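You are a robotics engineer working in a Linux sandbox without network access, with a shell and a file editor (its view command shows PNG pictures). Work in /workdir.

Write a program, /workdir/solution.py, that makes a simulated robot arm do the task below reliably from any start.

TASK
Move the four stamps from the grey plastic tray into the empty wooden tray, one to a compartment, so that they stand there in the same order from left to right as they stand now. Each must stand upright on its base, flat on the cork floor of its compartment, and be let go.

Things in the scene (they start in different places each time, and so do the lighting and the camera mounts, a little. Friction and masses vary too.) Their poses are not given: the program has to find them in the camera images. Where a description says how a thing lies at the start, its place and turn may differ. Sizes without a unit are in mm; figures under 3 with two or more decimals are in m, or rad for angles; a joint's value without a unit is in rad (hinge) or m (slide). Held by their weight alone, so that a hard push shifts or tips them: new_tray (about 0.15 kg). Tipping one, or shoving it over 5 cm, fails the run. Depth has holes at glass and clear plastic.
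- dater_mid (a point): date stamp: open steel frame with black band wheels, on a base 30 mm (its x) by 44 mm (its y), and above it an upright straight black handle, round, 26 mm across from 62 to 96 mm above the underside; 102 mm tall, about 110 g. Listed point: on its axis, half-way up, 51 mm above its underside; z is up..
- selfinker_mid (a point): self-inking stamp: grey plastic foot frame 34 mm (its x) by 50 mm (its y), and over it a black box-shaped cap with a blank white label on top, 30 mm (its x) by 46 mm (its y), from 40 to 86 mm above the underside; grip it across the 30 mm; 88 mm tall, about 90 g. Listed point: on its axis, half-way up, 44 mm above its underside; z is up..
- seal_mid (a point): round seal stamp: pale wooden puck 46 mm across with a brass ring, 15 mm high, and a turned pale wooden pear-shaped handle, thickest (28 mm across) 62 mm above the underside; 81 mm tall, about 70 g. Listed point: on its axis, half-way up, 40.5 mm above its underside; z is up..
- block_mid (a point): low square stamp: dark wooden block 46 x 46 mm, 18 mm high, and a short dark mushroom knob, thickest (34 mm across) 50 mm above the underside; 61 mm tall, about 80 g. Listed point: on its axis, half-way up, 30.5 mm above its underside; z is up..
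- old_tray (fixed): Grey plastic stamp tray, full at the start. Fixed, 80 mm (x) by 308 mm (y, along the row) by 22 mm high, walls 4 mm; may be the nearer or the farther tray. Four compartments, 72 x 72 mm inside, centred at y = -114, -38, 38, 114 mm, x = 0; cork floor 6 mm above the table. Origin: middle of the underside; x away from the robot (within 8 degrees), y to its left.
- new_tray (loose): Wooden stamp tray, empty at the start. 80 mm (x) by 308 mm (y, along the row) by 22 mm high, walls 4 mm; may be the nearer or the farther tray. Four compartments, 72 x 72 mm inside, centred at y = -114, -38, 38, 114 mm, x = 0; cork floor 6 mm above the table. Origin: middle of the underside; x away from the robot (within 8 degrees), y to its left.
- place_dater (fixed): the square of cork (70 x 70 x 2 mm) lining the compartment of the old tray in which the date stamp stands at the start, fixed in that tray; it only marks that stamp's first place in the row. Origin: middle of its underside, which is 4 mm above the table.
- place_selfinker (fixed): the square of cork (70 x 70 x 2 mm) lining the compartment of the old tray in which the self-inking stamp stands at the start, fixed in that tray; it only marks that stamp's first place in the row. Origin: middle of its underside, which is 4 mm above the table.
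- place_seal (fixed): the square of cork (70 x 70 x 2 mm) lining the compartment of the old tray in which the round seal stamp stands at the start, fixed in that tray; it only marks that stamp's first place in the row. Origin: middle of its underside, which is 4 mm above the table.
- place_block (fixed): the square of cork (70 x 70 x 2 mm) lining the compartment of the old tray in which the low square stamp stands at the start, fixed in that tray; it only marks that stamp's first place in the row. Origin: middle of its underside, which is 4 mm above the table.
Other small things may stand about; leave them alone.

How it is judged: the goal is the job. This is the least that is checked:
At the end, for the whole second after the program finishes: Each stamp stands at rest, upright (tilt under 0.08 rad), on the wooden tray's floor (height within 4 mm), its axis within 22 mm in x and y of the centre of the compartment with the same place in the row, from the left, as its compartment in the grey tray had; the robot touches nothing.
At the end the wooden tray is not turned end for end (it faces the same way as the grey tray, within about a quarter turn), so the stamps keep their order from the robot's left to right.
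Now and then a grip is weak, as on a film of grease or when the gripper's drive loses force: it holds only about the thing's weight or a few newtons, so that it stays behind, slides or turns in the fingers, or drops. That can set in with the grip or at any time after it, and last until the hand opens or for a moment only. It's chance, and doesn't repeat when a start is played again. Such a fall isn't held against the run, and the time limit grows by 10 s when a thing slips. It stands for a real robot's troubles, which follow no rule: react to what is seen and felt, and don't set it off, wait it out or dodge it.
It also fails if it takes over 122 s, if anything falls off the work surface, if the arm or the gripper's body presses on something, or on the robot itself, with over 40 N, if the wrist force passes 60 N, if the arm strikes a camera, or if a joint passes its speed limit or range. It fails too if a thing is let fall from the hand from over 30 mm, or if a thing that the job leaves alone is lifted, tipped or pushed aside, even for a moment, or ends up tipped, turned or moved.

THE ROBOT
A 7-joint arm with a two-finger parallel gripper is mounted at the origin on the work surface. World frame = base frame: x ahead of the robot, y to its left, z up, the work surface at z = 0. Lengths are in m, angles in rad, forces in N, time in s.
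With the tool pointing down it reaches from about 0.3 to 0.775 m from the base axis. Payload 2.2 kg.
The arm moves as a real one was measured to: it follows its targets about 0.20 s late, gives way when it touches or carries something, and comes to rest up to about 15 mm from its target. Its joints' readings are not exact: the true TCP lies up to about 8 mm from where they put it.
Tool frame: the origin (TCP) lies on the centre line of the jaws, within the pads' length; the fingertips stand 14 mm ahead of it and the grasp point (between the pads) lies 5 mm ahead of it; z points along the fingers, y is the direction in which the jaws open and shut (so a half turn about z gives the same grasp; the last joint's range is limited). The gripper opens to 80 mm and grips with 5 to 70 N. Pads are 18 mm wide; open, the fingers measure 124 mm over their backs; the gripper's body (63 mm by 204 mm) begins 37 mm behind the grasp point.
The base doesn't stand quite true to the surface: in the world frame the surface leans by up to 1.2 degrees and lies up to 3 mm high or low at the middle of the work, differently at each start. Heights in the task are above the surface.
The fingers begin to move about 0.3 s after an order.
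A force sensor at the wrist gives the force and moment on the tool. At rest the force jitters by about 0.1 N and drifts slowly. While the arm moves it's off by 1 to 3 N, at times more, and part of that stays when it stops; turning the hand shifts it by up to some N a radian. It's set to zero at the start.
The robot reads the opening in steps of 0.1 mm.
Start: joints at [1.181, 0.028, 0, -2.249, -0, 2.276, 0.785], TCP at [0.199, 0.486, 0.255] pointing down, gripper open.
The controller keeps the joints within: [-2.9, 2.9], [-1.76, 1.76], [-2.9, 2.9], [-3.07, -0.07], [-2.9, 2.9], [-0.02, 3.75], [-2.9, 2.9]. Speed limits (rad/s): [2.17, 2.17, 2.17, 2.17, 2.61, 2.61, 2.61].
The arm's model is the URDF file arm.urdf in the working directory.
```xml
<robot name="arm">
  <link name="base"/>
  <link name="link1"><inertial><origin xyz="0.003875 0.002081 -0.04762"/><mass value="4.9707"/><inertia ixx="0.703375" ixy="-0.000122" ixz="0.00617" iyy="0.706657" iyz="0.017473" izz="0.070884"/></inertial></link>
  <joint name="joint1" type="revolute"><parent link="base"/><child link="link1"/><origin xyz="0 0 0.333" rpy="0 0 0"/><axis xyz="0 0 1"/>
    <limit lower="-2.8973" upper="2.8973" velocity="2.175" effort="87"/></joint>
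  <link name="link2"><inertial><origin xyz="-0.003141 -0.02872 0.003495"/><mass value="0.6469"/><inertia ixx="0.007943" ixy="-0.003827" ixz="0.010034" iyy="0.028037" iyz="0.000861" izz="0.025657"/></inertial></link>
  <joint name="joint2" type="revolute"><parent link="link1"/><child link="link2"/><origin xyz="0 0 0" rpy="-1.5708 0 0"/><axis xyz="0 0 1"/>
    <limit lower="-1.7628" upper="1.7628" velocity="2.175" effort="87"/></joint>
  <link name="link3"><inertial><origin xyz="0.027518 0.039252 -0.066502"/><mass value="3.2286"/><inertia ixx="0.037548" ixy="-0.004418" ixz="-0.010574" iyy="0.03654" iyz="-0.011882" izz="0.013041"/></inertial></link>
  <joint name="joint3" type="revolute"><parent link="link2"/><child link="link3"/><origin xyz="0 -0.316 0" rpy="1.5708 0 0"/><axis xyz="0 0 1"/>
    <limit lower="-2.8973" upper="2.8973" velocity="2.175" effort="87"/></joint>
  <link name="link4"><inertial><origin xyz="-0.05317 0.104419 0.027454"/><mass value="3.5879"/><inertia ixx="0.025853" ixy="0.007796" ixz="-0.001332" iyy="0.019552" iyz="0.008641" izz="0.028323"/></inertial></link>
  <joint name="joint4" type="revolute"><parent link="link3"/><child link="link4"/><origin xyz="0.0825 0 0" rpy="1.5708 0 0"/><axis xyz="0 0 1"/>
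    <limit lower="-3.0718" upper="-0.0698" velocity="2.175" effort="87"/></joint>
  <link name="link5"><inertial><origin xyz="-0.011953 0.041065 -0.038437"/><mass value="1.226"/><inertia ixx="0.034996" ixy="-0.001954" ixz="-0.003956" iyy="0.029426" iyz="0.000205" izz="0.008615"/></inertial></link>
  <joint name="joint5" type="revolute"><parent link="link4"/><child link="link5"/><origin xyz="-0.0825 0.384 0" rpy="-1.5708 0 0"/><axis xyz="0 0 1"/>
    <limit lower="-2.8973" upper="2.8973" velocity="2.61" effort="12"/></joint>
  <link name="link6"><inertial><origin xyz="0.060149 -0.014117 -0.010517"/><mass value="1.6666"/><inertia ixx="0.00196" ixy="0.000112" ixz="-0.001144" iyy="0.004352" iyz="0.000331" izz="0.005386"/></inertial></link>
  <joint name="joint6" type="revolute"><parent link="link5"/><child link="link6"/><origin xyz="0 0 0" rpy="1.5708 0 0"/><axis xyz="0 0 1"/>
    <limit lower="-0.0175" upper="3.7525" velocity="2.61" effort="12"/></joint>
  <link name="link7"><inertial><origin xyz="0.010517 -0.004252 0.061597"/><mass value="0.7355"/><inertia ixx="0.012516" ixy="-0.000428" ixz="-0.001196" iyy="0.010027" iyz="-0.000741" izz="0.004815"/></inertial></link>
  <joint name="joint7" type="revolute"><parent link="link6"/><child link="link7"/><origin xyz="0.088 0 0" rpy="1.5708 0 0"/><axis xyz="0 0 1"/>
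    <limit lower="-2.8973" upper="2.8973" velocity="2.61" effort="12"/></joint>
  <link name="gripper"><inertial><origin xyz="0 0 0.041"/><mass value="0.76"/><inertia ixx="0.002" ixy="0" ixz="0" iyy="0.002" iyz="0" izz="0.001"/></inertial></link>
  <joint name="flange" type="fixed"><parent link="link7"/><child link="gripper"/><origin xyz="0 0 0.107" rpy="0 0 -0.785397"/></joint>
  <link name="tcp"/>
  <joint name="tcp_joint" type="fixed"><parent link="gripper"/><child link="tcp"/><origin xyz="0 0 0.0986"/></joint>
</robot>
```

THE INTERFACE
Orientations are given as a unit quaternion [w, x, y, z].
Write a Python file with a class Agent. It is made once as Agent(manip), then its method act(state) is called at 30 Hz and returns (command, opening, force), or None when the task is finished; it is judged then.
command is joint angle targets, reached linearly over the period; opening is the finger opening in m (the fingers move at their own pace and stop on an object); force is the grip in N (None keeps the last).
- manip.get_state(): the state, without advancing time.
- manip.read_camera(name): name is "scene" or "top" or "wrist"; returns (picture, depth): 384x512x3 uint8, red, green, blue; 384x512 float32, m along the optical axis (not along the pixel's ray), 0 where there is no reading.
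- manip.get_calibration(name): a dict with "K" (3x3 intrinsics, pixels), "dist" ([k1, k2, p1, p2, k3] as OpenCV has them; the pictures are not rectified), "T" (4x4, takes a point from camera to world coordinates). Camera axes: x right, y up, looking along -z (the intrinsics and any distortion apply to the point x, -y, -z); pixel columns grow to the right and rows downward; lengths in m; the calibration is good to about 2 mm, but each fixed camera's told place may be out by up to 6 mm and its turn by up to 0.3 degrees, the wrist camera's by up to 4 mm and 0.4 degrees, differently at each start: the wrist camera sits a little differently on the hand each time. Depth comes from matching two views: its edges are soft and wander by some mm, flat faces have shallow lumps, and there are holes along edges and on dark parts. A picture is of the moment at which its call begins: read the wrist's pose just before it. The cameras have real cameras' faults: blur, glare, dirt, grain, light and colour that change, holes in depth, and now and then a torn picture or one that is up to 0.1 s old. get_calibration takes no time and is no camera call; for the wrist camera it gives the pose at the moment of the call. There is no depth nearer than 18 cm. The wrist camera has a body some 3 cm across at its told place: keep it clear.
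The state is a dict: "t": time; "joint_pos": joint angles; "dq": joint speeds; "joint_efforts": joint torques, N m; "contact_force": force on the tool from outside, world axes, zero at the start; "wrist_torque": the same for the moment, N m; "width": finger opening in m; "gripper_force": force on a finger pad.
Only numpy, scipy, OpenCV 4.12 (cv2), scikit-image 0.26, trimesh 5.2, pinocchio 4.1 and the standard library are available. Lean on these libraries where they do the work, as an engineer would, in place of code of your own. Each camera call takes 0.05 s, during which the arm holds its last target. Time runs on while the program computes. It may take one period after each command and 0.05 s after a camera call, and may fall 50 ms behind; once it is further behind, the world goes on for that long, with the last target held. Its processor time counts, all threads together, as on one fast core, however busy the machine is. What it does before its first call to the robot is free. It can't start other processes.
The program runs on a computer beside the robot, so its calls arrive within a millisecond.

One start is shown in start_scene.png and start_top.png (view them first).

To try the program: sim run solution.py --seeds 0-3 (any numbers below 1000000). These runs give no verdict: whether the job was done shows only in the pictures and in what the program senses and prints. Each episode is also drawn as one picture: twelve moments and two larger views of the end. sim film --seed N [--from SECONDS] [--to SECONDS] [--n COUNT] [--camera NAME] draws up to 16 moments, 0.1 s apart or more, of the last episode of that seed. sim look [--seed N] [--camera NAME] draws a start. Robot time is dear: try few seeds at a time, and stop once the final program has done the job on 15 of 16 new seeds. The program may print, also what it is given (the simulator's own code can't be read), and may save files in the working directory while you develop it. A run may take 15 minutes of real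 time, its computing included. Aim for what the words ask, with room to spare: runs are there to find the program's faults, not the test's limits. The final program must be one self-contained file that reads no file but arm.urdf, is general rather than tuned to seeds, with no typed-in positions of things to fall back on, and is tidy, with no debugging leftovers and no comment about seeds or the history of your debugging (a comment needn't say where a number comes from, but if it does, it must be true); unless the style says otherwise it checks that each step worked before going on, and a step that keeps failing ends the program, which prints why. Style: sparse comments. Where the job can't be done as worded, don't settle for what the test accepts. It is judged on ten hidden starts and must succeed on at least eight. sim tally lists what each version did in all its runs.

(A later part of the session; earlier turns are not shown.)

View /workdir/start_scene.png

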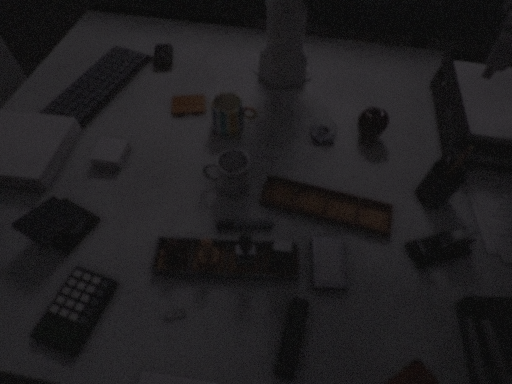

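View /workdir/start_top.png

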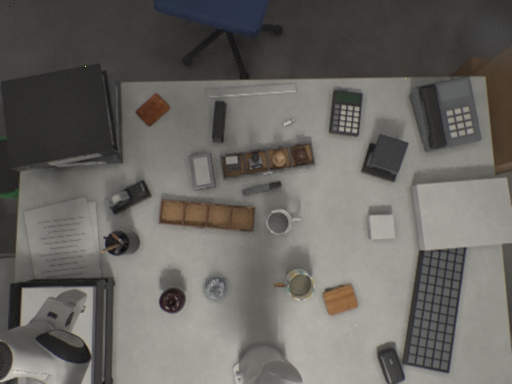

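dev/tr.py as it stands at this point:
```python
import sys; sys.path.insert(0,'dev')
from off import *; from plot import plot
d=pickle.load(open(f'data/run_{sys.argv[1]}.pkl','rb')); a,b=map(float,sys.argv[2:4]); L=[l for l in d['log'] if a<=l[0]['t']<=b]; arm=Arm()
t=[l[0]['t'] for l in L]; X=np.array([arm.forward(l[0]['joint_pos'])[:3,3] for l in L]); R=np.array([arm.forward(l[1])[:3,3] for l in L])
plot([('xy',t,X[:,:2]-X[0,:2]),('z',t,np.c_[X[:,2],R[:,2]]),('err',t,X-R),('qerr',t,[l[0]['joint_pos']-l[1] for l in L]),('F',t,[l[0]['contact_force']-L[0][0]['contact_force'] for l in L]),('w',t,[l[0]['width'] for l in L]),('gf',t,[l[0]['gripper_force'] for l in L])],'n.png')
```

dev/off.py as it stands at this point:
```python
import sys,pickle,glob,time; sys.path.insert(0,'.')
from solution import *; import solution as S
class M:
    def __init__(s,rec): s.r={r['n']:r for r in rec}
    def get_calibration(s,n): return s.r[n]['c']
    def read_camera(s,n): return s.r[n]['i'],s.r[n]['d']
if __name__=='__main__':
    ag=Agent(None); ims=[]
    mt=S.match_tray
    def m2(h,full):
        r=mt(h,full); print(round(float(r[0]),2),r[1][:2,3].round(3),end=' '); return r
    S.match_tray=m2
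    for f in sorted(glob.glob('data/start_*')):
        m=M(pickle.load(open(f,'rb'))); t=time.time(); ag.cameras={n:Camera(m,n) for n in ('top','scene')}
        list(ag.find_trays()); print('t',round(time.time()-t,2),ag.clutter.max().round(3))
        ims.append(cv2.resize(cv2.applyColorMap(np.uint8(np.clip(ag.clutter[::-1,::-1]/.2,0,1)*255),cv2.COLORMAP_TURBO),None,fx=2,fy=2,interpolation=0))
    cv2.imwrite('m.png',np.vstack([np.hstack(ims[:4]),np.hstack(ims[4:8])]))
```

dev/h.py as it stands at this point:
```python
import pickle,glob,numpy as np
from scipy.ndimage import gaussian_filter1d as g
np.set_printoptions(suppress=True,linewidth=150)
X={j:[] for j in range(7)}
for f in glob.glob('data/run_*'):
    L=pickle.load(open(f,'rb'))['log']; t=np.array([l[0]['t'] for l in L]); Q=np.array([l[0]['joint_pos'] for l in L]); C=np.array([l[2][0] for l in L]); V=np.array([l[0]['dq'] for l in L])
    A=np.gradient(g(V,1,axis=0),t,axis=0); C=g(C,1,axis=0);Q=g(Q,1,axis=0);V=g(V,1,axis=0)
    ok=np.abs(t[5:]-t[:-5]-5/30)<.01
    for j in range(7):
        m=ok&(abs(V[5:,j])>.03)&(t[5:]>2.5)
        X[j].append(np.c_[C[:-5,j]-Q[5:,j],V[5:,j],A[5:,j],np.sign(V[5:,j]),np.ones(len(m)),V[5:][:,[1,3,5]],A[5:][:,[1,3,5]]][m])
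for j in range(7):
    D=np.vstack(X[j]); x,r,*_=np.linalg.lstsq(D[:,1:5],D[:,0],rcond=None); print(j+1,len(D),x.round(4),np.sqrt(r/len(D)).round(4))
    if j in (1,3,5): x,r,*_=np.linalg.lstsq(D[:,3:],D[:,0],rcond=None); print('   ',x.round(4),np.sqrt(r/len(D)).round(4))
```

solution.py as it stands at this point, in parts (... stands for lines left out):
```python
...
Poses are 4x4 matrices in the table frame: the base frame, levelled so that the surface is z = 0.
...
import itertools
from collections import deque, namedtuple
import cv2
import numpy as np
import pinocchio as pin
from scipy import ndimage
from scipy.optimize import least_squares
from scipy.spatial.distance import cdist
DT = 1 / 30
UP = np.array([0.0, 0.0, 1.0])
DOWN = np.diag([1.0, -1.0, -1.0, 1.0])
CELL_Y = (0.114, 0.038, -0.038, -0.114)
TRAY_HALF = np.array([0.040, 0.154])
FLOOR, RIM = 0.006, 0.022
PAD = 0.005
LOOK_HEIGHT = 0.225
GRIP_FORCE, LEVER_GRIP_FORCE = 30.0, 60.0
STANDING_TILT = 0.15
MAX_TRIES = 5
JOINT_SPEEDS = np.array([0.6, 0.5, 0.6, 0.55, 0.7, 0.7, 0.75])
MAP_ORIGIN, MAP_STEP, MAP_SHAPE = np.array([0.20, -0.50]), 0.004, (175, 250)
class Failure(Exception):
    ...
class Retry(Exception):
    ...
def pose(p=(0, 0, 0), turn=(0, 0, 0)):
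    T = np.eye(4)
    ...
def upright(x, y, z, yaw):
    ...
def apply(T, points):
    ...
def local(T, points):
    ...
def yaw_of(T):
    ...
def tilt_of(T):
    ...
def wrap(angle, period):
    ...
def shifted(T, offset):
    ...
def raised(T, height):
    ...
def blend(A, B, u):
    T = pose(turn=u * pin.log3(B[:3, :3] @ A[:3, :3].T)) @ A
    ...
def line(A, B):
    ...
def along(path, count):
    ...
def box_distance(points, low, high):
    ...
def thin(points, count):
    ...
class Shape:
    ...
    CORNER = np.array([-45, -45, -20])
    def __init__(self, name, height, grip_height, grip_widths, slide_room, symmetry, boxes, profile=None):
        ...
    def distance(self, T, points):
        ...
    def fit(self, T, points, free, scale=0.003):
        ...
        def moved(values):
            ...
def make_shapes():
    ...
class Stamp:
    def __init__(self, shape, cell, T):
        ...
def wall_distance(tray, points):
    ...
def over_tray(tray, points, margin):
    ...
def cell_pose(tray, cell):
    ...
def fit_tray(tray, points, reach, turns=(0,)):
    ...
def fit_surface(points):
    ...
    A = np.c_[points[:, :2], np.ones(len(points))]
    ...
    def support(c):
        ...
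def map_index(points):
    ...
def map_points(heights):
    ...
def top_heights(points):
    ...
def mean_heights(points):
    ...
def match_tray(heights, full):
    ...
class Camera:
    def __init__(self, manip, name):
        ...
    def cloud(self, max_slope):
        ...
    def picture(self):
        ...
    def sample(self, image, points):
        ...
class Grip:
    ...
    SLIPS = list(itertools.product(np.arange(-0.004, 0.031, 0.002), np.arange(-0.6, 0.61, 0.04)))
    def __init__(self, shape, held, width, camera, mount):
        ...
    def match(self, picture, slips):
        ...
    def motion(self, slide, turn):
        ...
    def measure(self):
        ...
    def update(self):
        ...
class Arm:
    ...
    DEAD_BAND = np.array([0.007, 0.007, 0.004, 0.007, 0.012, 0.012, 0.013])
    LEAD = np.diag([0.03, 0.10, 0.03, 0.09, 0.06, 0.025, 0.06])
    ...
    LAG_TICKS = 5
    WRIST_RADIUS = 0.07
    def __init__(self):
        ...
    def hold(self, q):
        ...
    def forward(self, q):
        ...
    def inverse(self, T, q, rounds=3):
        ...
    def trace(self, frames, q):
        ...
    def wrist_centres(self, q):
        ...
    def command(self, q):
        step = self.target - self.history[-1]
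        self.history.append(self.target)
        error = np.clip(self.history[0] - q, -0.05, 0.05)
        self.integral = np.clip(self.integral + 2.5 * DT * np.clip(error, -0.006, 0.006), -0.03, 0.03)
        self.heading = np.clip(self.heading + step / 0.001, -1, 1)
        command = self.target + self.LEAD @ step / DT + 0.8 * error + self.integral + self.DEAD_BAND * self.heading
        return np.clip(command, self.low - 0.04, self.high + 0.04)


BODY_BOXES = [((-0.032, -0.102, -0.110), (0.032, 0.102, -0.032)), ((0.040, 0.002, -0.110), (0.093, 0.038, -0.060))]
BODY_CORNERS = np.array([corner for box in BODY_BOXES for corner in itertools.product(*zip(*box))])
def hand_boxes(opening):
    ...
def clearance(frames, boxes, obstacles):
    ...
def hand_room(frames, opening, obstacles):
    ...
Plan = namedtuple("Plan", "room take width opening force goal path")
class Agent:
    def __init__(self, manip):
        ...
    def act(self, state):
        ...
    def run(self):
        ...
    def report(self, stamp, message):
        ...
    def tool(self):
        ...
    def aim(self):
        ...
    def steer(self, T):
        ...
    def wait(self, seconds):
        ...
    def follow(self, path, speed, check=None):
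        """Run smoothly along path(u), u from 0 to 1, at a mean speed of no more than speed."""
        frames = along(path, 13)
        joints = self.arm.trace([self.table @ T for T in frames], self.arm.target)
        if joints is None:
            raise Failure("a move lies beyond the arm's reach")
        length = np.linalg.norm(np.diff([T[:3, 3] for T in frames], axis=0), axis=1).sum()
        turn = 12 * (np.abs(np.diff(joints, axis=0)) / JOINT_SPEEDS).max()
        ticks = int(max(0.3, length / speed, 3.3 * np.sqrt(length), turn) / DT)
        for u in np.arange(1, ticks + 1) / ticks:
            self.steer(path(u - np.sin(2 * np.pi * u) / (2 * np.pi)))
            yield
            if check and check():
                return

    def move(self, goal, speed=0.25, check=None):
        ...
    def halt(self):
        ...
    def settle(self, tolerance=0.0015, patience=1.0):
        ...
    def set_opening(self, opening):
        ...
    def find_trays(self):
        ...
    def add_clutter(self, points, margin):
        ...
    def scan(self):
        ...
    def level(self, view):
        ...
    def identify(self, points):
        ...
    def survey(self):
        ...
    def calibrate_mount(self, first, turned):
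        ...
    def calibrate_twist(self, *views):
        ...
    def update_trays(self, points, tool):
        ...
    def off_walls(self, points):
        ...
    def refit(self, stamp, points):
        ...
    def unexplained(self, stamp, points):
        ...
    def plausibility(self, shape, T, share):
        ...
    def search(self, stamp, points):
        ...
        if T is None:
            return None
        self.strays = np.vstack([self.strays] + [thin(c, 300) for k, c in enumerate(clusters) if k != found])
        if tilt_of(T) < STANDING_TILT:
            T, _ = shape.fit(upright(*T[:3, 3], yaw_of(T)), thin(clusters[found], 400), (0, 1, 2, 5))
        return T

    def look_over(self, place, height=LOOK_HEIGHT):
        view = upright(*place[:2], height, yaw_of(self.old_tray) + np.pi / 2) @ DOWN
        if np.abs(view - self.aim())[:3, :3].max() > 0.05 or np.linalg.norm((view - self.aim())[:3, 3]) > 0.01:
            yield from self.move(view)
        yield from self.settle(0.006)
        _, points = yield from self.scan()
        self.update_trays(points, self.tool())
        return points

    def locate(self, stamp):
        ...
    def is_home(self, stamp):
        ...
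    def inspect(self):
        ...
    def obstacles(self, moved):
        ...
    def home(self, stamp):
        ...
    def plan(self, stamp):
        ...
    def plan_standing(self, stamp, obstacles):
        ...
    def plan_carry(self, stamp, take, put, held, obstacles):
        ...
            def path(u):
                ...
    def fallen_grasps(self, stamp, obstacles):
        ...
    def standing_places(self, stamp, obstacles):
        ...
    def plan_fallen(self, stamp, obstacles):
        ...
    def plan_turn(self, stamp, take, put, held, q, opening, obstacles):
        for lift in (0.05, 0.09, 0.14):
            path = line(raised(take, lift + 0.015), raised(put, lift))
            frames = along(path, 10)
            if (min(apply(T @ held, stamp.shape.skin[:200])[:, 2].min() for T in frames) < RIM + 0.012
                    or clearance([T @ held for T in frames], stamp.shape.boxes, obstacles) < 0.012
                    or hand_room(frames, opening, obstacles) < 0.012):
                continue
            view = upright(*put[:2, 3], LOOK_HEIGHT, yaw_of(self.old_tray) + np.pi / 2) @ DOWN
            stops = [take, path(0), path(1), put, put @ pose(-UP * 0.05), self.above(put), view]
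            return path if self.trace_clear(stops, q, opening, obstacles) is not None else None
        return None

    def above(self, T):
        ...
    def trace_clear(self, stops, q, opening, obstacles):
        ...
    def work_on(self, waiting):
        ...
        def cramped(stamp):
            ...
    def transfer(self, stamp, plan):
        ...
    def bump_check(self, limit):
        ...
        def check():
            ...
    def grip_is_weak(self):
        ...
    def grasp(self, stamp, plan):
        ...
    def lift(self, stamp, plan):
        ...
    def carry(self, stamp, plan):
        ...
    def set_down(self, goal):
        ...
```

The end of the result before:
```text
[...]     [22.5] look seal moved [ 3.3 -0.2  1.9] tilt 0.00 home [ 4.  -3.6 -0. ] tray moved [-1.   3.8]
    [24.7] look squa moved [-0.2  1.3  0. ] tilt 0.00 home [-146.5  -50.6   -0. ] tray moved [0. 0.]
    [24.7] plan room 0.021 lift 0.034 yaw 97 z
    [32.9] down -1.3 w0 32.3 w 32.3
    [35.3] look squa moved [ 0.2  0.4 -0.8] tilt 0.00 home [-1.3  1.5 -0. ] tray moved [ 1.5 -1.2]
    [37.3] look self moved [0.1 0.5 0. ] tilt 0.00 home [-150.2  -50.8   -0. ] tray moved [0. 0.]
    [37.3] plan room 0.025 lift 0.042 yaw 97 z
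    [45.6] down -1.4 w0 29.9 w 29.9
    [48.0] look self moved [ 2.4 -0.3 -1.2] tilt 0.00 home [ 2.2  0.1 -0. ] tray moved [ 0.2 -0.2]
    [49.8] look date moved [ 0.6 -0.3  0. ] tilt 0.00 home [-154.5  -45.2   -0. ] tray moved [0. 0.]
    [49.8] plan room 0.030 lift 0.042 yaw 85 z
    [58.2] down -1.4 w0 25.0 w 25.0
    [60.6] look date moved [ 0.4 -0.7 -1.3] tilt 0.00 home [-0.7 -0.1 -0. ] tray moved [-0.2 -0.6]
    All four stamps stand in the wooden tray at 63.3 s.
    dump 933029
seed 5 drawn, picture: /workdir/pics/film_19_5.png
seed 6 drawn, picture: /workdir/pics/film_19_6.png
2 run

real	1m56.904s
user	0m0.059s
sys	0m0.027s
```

```bash
cd /workdir; python dev/tr.py 933029 0 36
```

View /workdir/n.png

View /workdir/pics/film_19_6.png

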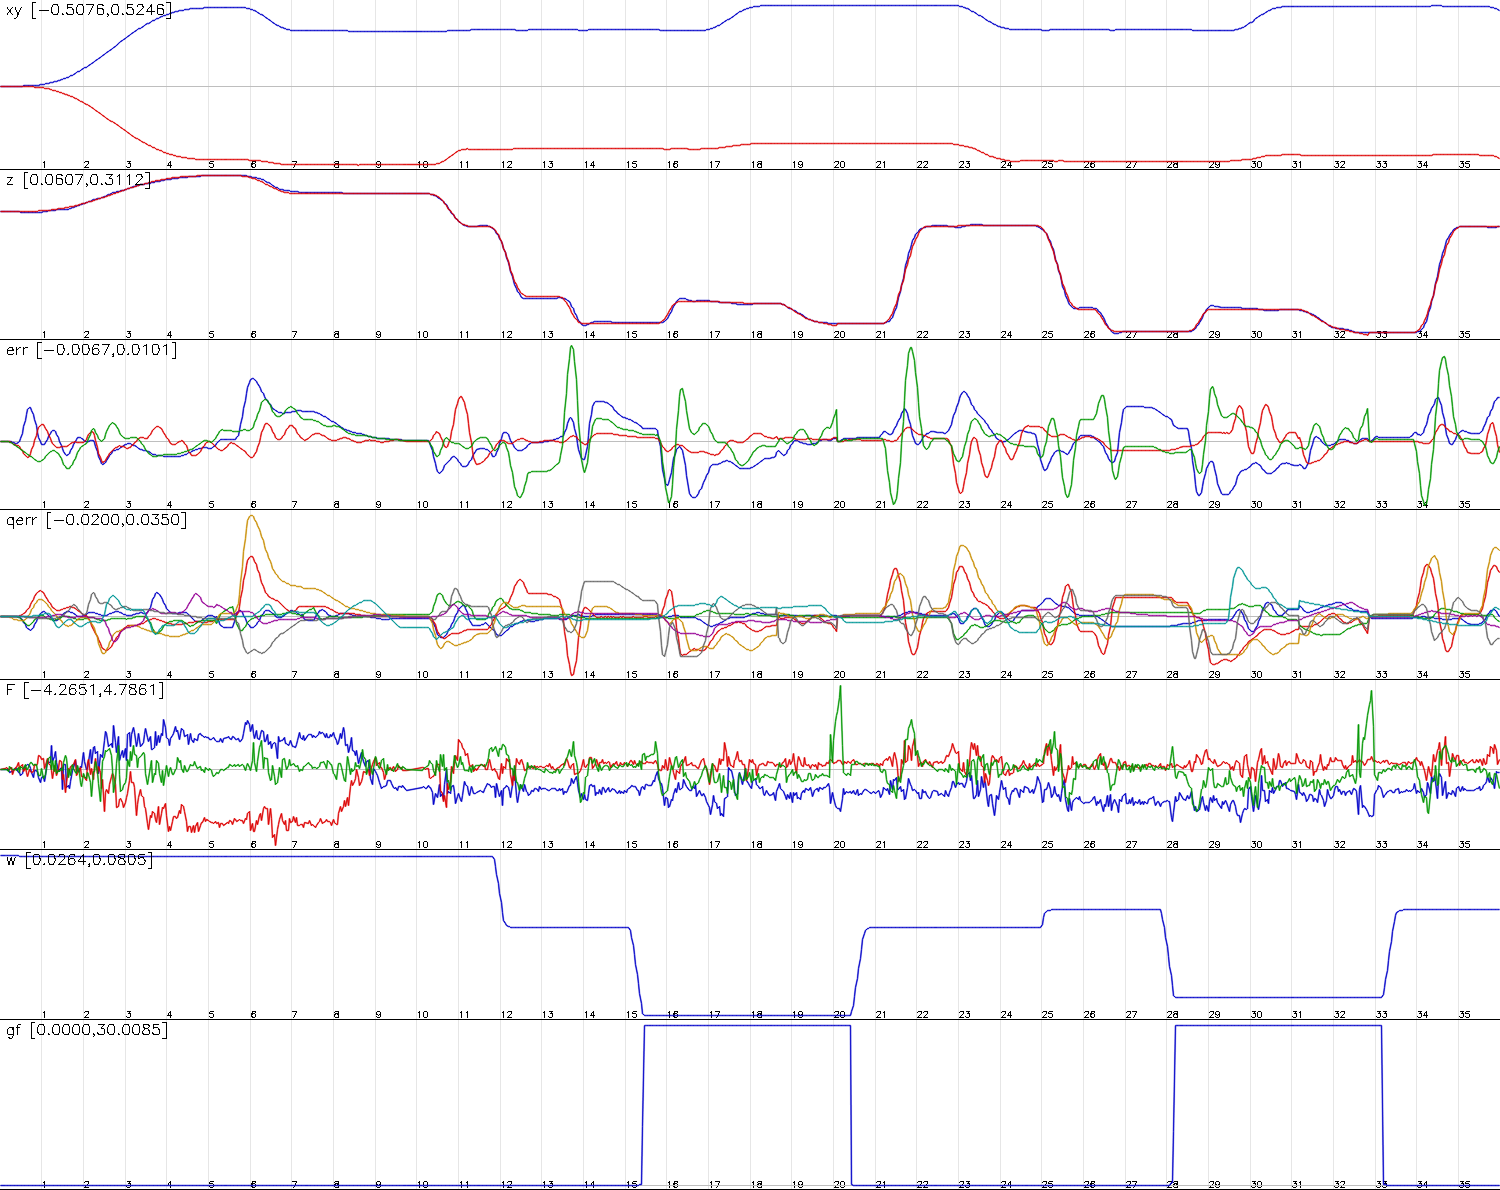

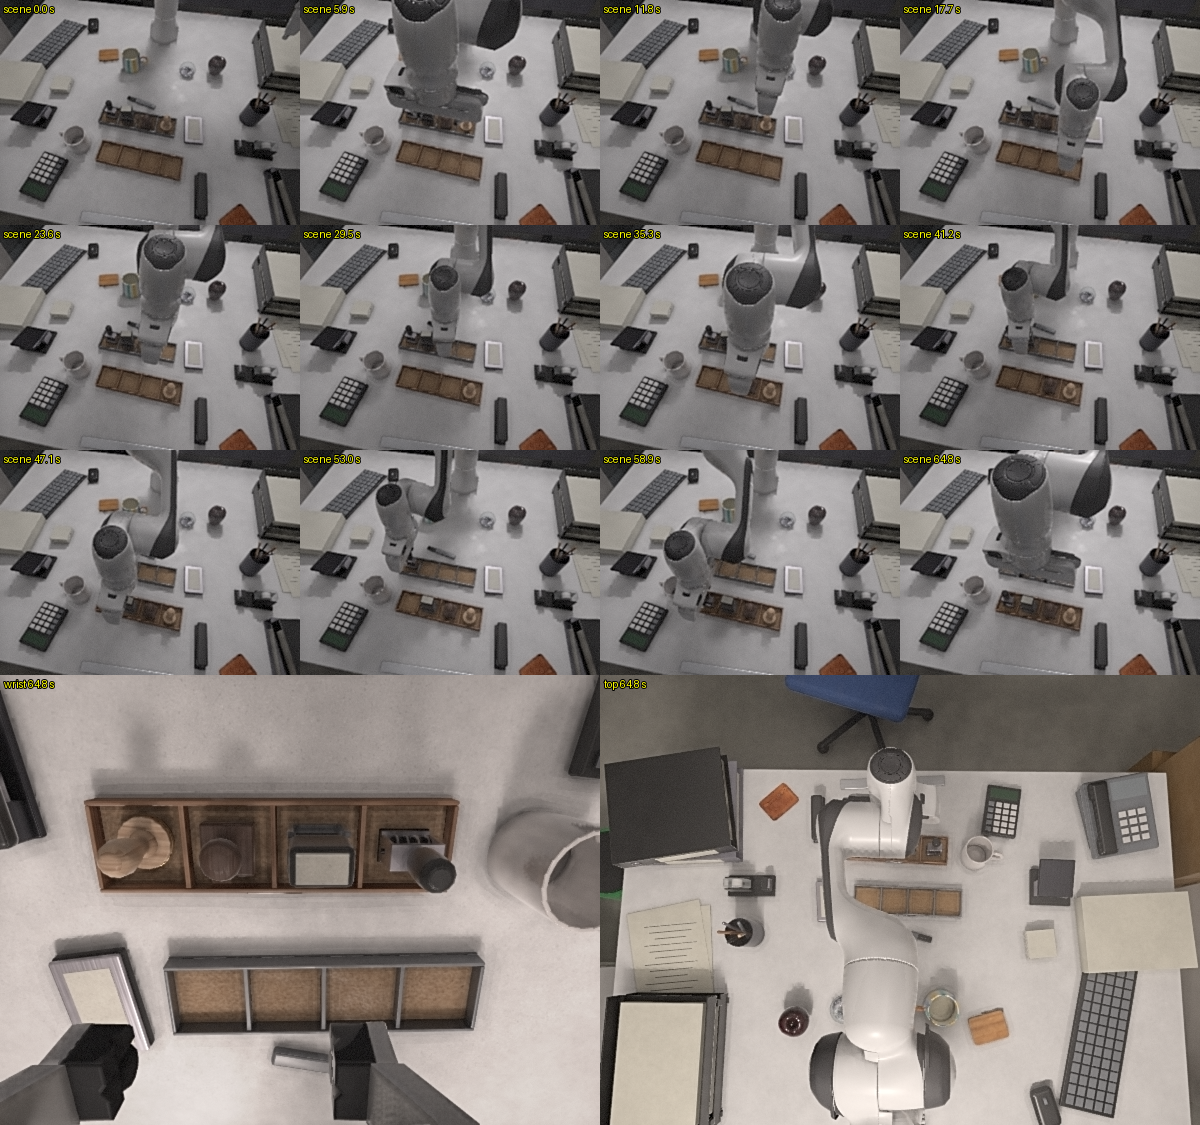

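```bash
cd /workdir; python - <<'E'
s=open('solution.py').read()
def rep(a,b):
    global s
    assert s.count(a)==1,a
    s=s.replace(a,b)
rep("        self.heading = np.clip(self.heading + step / 0.001, -1, 1)\n","""        creep = 4 * DT * np.clip(error / 0.006, -1, 1) * (np.abs(self.target - self.history[0]) < 0.002)
        self.heading = np.clip(self.heading + step / 0.001 + creep, -1, 1)
""")
rep("3.3 * np.sqrt(length)","3.6 * np.sqrt(length)")
rep("""        view = upright(*place[:2], height, yaw_of(self.old_tray) + np.pi / 2) @ DOWN
        if np.abs""","""        view = self.view_of(place, height)
        if np.abs""")
rep("""            view = upright(*put[:2, 3], LOOK_HEIGHT, yaw_of(self.old_tray) + np.pi / 2) @ DOWN
""","")
rep("self.above(put), view]","self.above(put), self.view_of(put[:3, 3])]")
rep("""    def look_over(""","""    def view_of(self, place, height=LOOK_HEIGHT):
        radius = np.linalg.norm(place[:2])
        x, y = place[:2] * np.clip(radius, 0.33, 0.82 - 0.25 * height) / radius
        return upright(x, y, height, yaw_of(self.old_tray) + np.pi / 2) @ DOWN

    def look_over(""")
open('solution.py','w').write(s)
E
cat > dev/p.py <<'E'
import sys; sys.path.insert(0,'dev')
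from off import *
import multiprocessing as mp
ag=Agent(None); sh={s.name:s for s in ag.shapes}
D=[pickle.load(open(f,'rb')) for f in sorted(glob.glob('data/run_*'))[:8]]
def one(seed):
    rng=np.random.default_rng(seed); d=D[seed%len(D)]; k=2*rng.integers(min(4,len(d['snaps'])//2)); t,ag.table,ag.old_tray,ag.new_tray,st=d['snaps'][k]; ag.table_at_new=ag.table
    ag.clutter=d['clutter']; ag.stamps=[Stamp(sh[n],c,T.copy()) for n,c,T in st]
    r=min([r for r in d['rec'] if r['n']=='wrist'],key=lambda r:abs(r['st']['t']-t)); q=r['st']['joint_pos']; tool=ag.arm.forward(q)
    s=min(ag.stamps,key=lambda s:np.linalg.norm(s.pose[:2,3]-tool[:2,3])); ob=ag.obstacles(s); a=s.pose[:2,3].copy(); b=ag.home(s)[:2,3]
    for _ in range(3000):
        tilt={'d':1.59,'s':1.57,'q':1.7}[s.name[0] if s.name[1]!='q' else 'q'] if 'seal' not in s.name else 1.74
        if seed%3==0: tilt=rng.uniform(.3,1.3)
        T=upright(0,0,0,rng.uniform(-3.14,3.14))@pose(turn=(0,tilt,0)); sk=apply(T,s.shape.skin); c=a+(b-a)*rng.uniform(0,1)+rng.normal(0,.02,2)
        T=shifted(T,np.r_[c-sk[:,:2].mean(0),-sk[:,2].min()]); T=raised(T,FLOOR*any(over_tray(y,c[None]@np.eye(2,3),0)[0] for y in (ag.old_tray,ag.new_tray)))
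        dist=s.shape.distance(T,ob).min()
        if dist>0 and (tilt>1.4 or dist<.002): break
    else: return None
    s.pose=T; g=map_points(ag.clutter); g=g[np.linalg.norm(g[:,:2]-c,axis=1)<.17]
    for y in (ag.old_tray,ag.new_tray): g[over_tray(y,g,0),2]=.01
    ag.seen=np.repeat(g,20,0); q,_=ag.arm.inverse(ag.table@ag.view_of(c),q,30); ag.arm.hold(q)
    t0=time.process_time(); p=ag.plan(s); dt=time.process_time()-t0
    n=len(list(ag.fallen_grasps(s,ob)))
    return p is not None,dt,'%s k%d tilt %.1f ngrasp %d dt %.1f '%(s.name[:4],k,tilt,n,dt)+(str((round(p.room,3),p.take[:3,2].round(2),p.path(1)[:3,2].round(2),p.goal[:3,3].round(3))) if p else 'NONE')
R=[r for r in mp.Pool(4).map(one,range(int(sys.argv[1]))) if r]
for r in R: print(r[2])
print(np.mean([r[0] for r in R]),np.mean([r[1] for r in R]),max(r[1] for r in R))
E
OMP_NUM_THREADS=1 python dev/p.py 40
```

```text
seal k6 tilt 0.4 ngrasp 18 dt 0.7 (0.01, array([-0.36,  0.24, -0.9 ]), array([ 0., -0., -1.]), array([ 0.47 , -0.072,  0.006]))
squa k2 tilt 1.7 ngrasp 0 dt 0.6 NONE
seal k6 tilt 1.7 ngrasp 0 dt 0.5 NONE
date k6 tilt 0.6 ngrasp 21 dt 1.0 (0.01, array([-0.06, -0.21, -0.98]), array([ 0.02,  0.34, -0.94]), array([ 0.705, -0.112,  0.006]))
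squa k4 tilt 1.7 ngrasp 9 dt 1.3 NONE
self k4 tilt 1.6 ngrasp 0 dt 0.3 NONE
self k2 tilt 1.2 ngrasp 15 dt 0.5 (0.01, array([ 0.27,  0.02, -0.96]), array([ 0.11,  0.76, -0.64]), array([0.492, 0.081, 0.006]))
date k6 tilt 1.6 ngrasp 0 dt 0.5 NONE
squa k4 tilt 1.7 ngrasp 3 dt 1.0 NONE
squa k2 tilt 0.8 ngrasp 21 dt 0.4 (0.01, array([-0.35, -0.32, -0.88]), array([ 0.02,  0.34, -0.94]), array([0.714, 0.041, 0.006]))
seal k6 tilt 1.7 ngrasp 0 dt 0.3 NONE
seal k0 tilt 1.7 ngrasp 0 dt 0.3 NONE
squa k4 tilt 1.2 ngrasp 9 dt 1.5 NONE
date k6 tilt 1.6 ngrasp 0 dt 0.3 NONE
date k0 tilt 1.6 ngrasp 0 dt 0.4 NONE
date k6 tilt 1.1 ngrasp 15 dt 0.4 (0.01, array([-0.12,  0.52, -0.84]), array([ 0.17, -0.55, -0.82]), array([0.563, 0.078, 0.006]))
squa k4 tilt 1.7 ngrasp 2 dt 0.4 NONE
self k4 tilt 1.6 ngrasp 0 dt 0.3 NONE
seal k6 tilt 0.9 ngrasp 18 dt 0.5 (0.01, array([-0.27, -0.44, -0.86]), array([ 0.21,  0.27, -0.94]), array([ 0.47 , -0.072,  0.006]))
self k4 tilt 1.6 ngrasp 0 dt 0.3 NONE
seal k6 tilt 1.7 ngrasp 9 dt 0.9 (np.float64(0.003), array([-0.61,  0.2 , -0.77]), array([-0.49, -0.72, -0.5 ]), array([ 0.655, -0.148,  0.006]))
squa k2 tilt 0.7 ngrasp 18 dt 0.4 (0.01, array([ 0.5 ,  0.43, -0.75]), array([-0., -0., -1.]), array([0.714, 0.041, 0.006]))
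seal k6 tilt 1.7 ngrasp 0 dt 0.3 NONE
seal k0 tilt 1.7 ngrasp 0 dt 0.3 NONE
self k2 tilt 0.4 ngrasp 18 dt 0.3 (0.01, array([ 0.03, -0.38, -0.93]), array([-0.,  0., -1.]), array([0.492, 0.081, 0.006]))
self k4 tilt 1.6 ngrasp 0 dt 0.3 NONE
seal k6 tilt 1.7 ngrasp 3 dt 0.4 NONE
seal k0 tilt 1.3 ngrasp 15 dt 0.6 (np.float64(0.008), array([-0.2 ,  0.14, -0.97]), array([ 0.48,  0.72, -0.5 ]), array([0.72 , 0.113, 0.006]))
squa k4 tilt 1.7 ngrasp 3 dt 0.4 NONE
date k6 tilt 1.6 ngrasp 0 dt 0.4 NONE
date k0 tilt 0.7 ngrasp 18 dt 0.4 (0.01, array([ 0.18,  0.35, -0.92]), array([ 0.07, -0.33, -0.94]), array([0.504, 0.152, 0.006]))
self k4 tilt 1.6 ngrasp 0 dt 0.3 NONE
seal k6 tilt 1.7 ngrasp 0 dt 0.3 NONE
date k6 tilt 0.6 ngrasp 18 dt 0.4 (0.01, array([-0.26, -0.05, -0.96]), array([-0.02, -0.34, -0.94]), array([ 0.705, -0.112,  0.006]))
date k0 tilt 1.6 ngrasp 0 dt 0.3 NONE
seal k0 tilt 1.7 ngrasp 6 dt 0.4 NONE
self k2 tilt 0.9 ngrasp 18 dt 0.5 (0.01, array([ 0.31,  0.04, -0.95]), array([ 0.08,  0.57, -0.82]), array([0.492, 0.081, 0.006]))
seal k0 tilt 1.7 ngrasp 0 dt 0.4 NONE
date k0 tilt 1.6 ngrasp 0 dt 0.4 NONE
date k6 tilt 1.0 ngrasp 15 dt 0.4 (0.01, array([ 0.39,  0.2 , -0.9 ]), array([ 0.17, -0.55, -0.82]), array([0.563, 0.078, 0.006]))
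0.35 0.48760833619999994 1.5376961789999999
```

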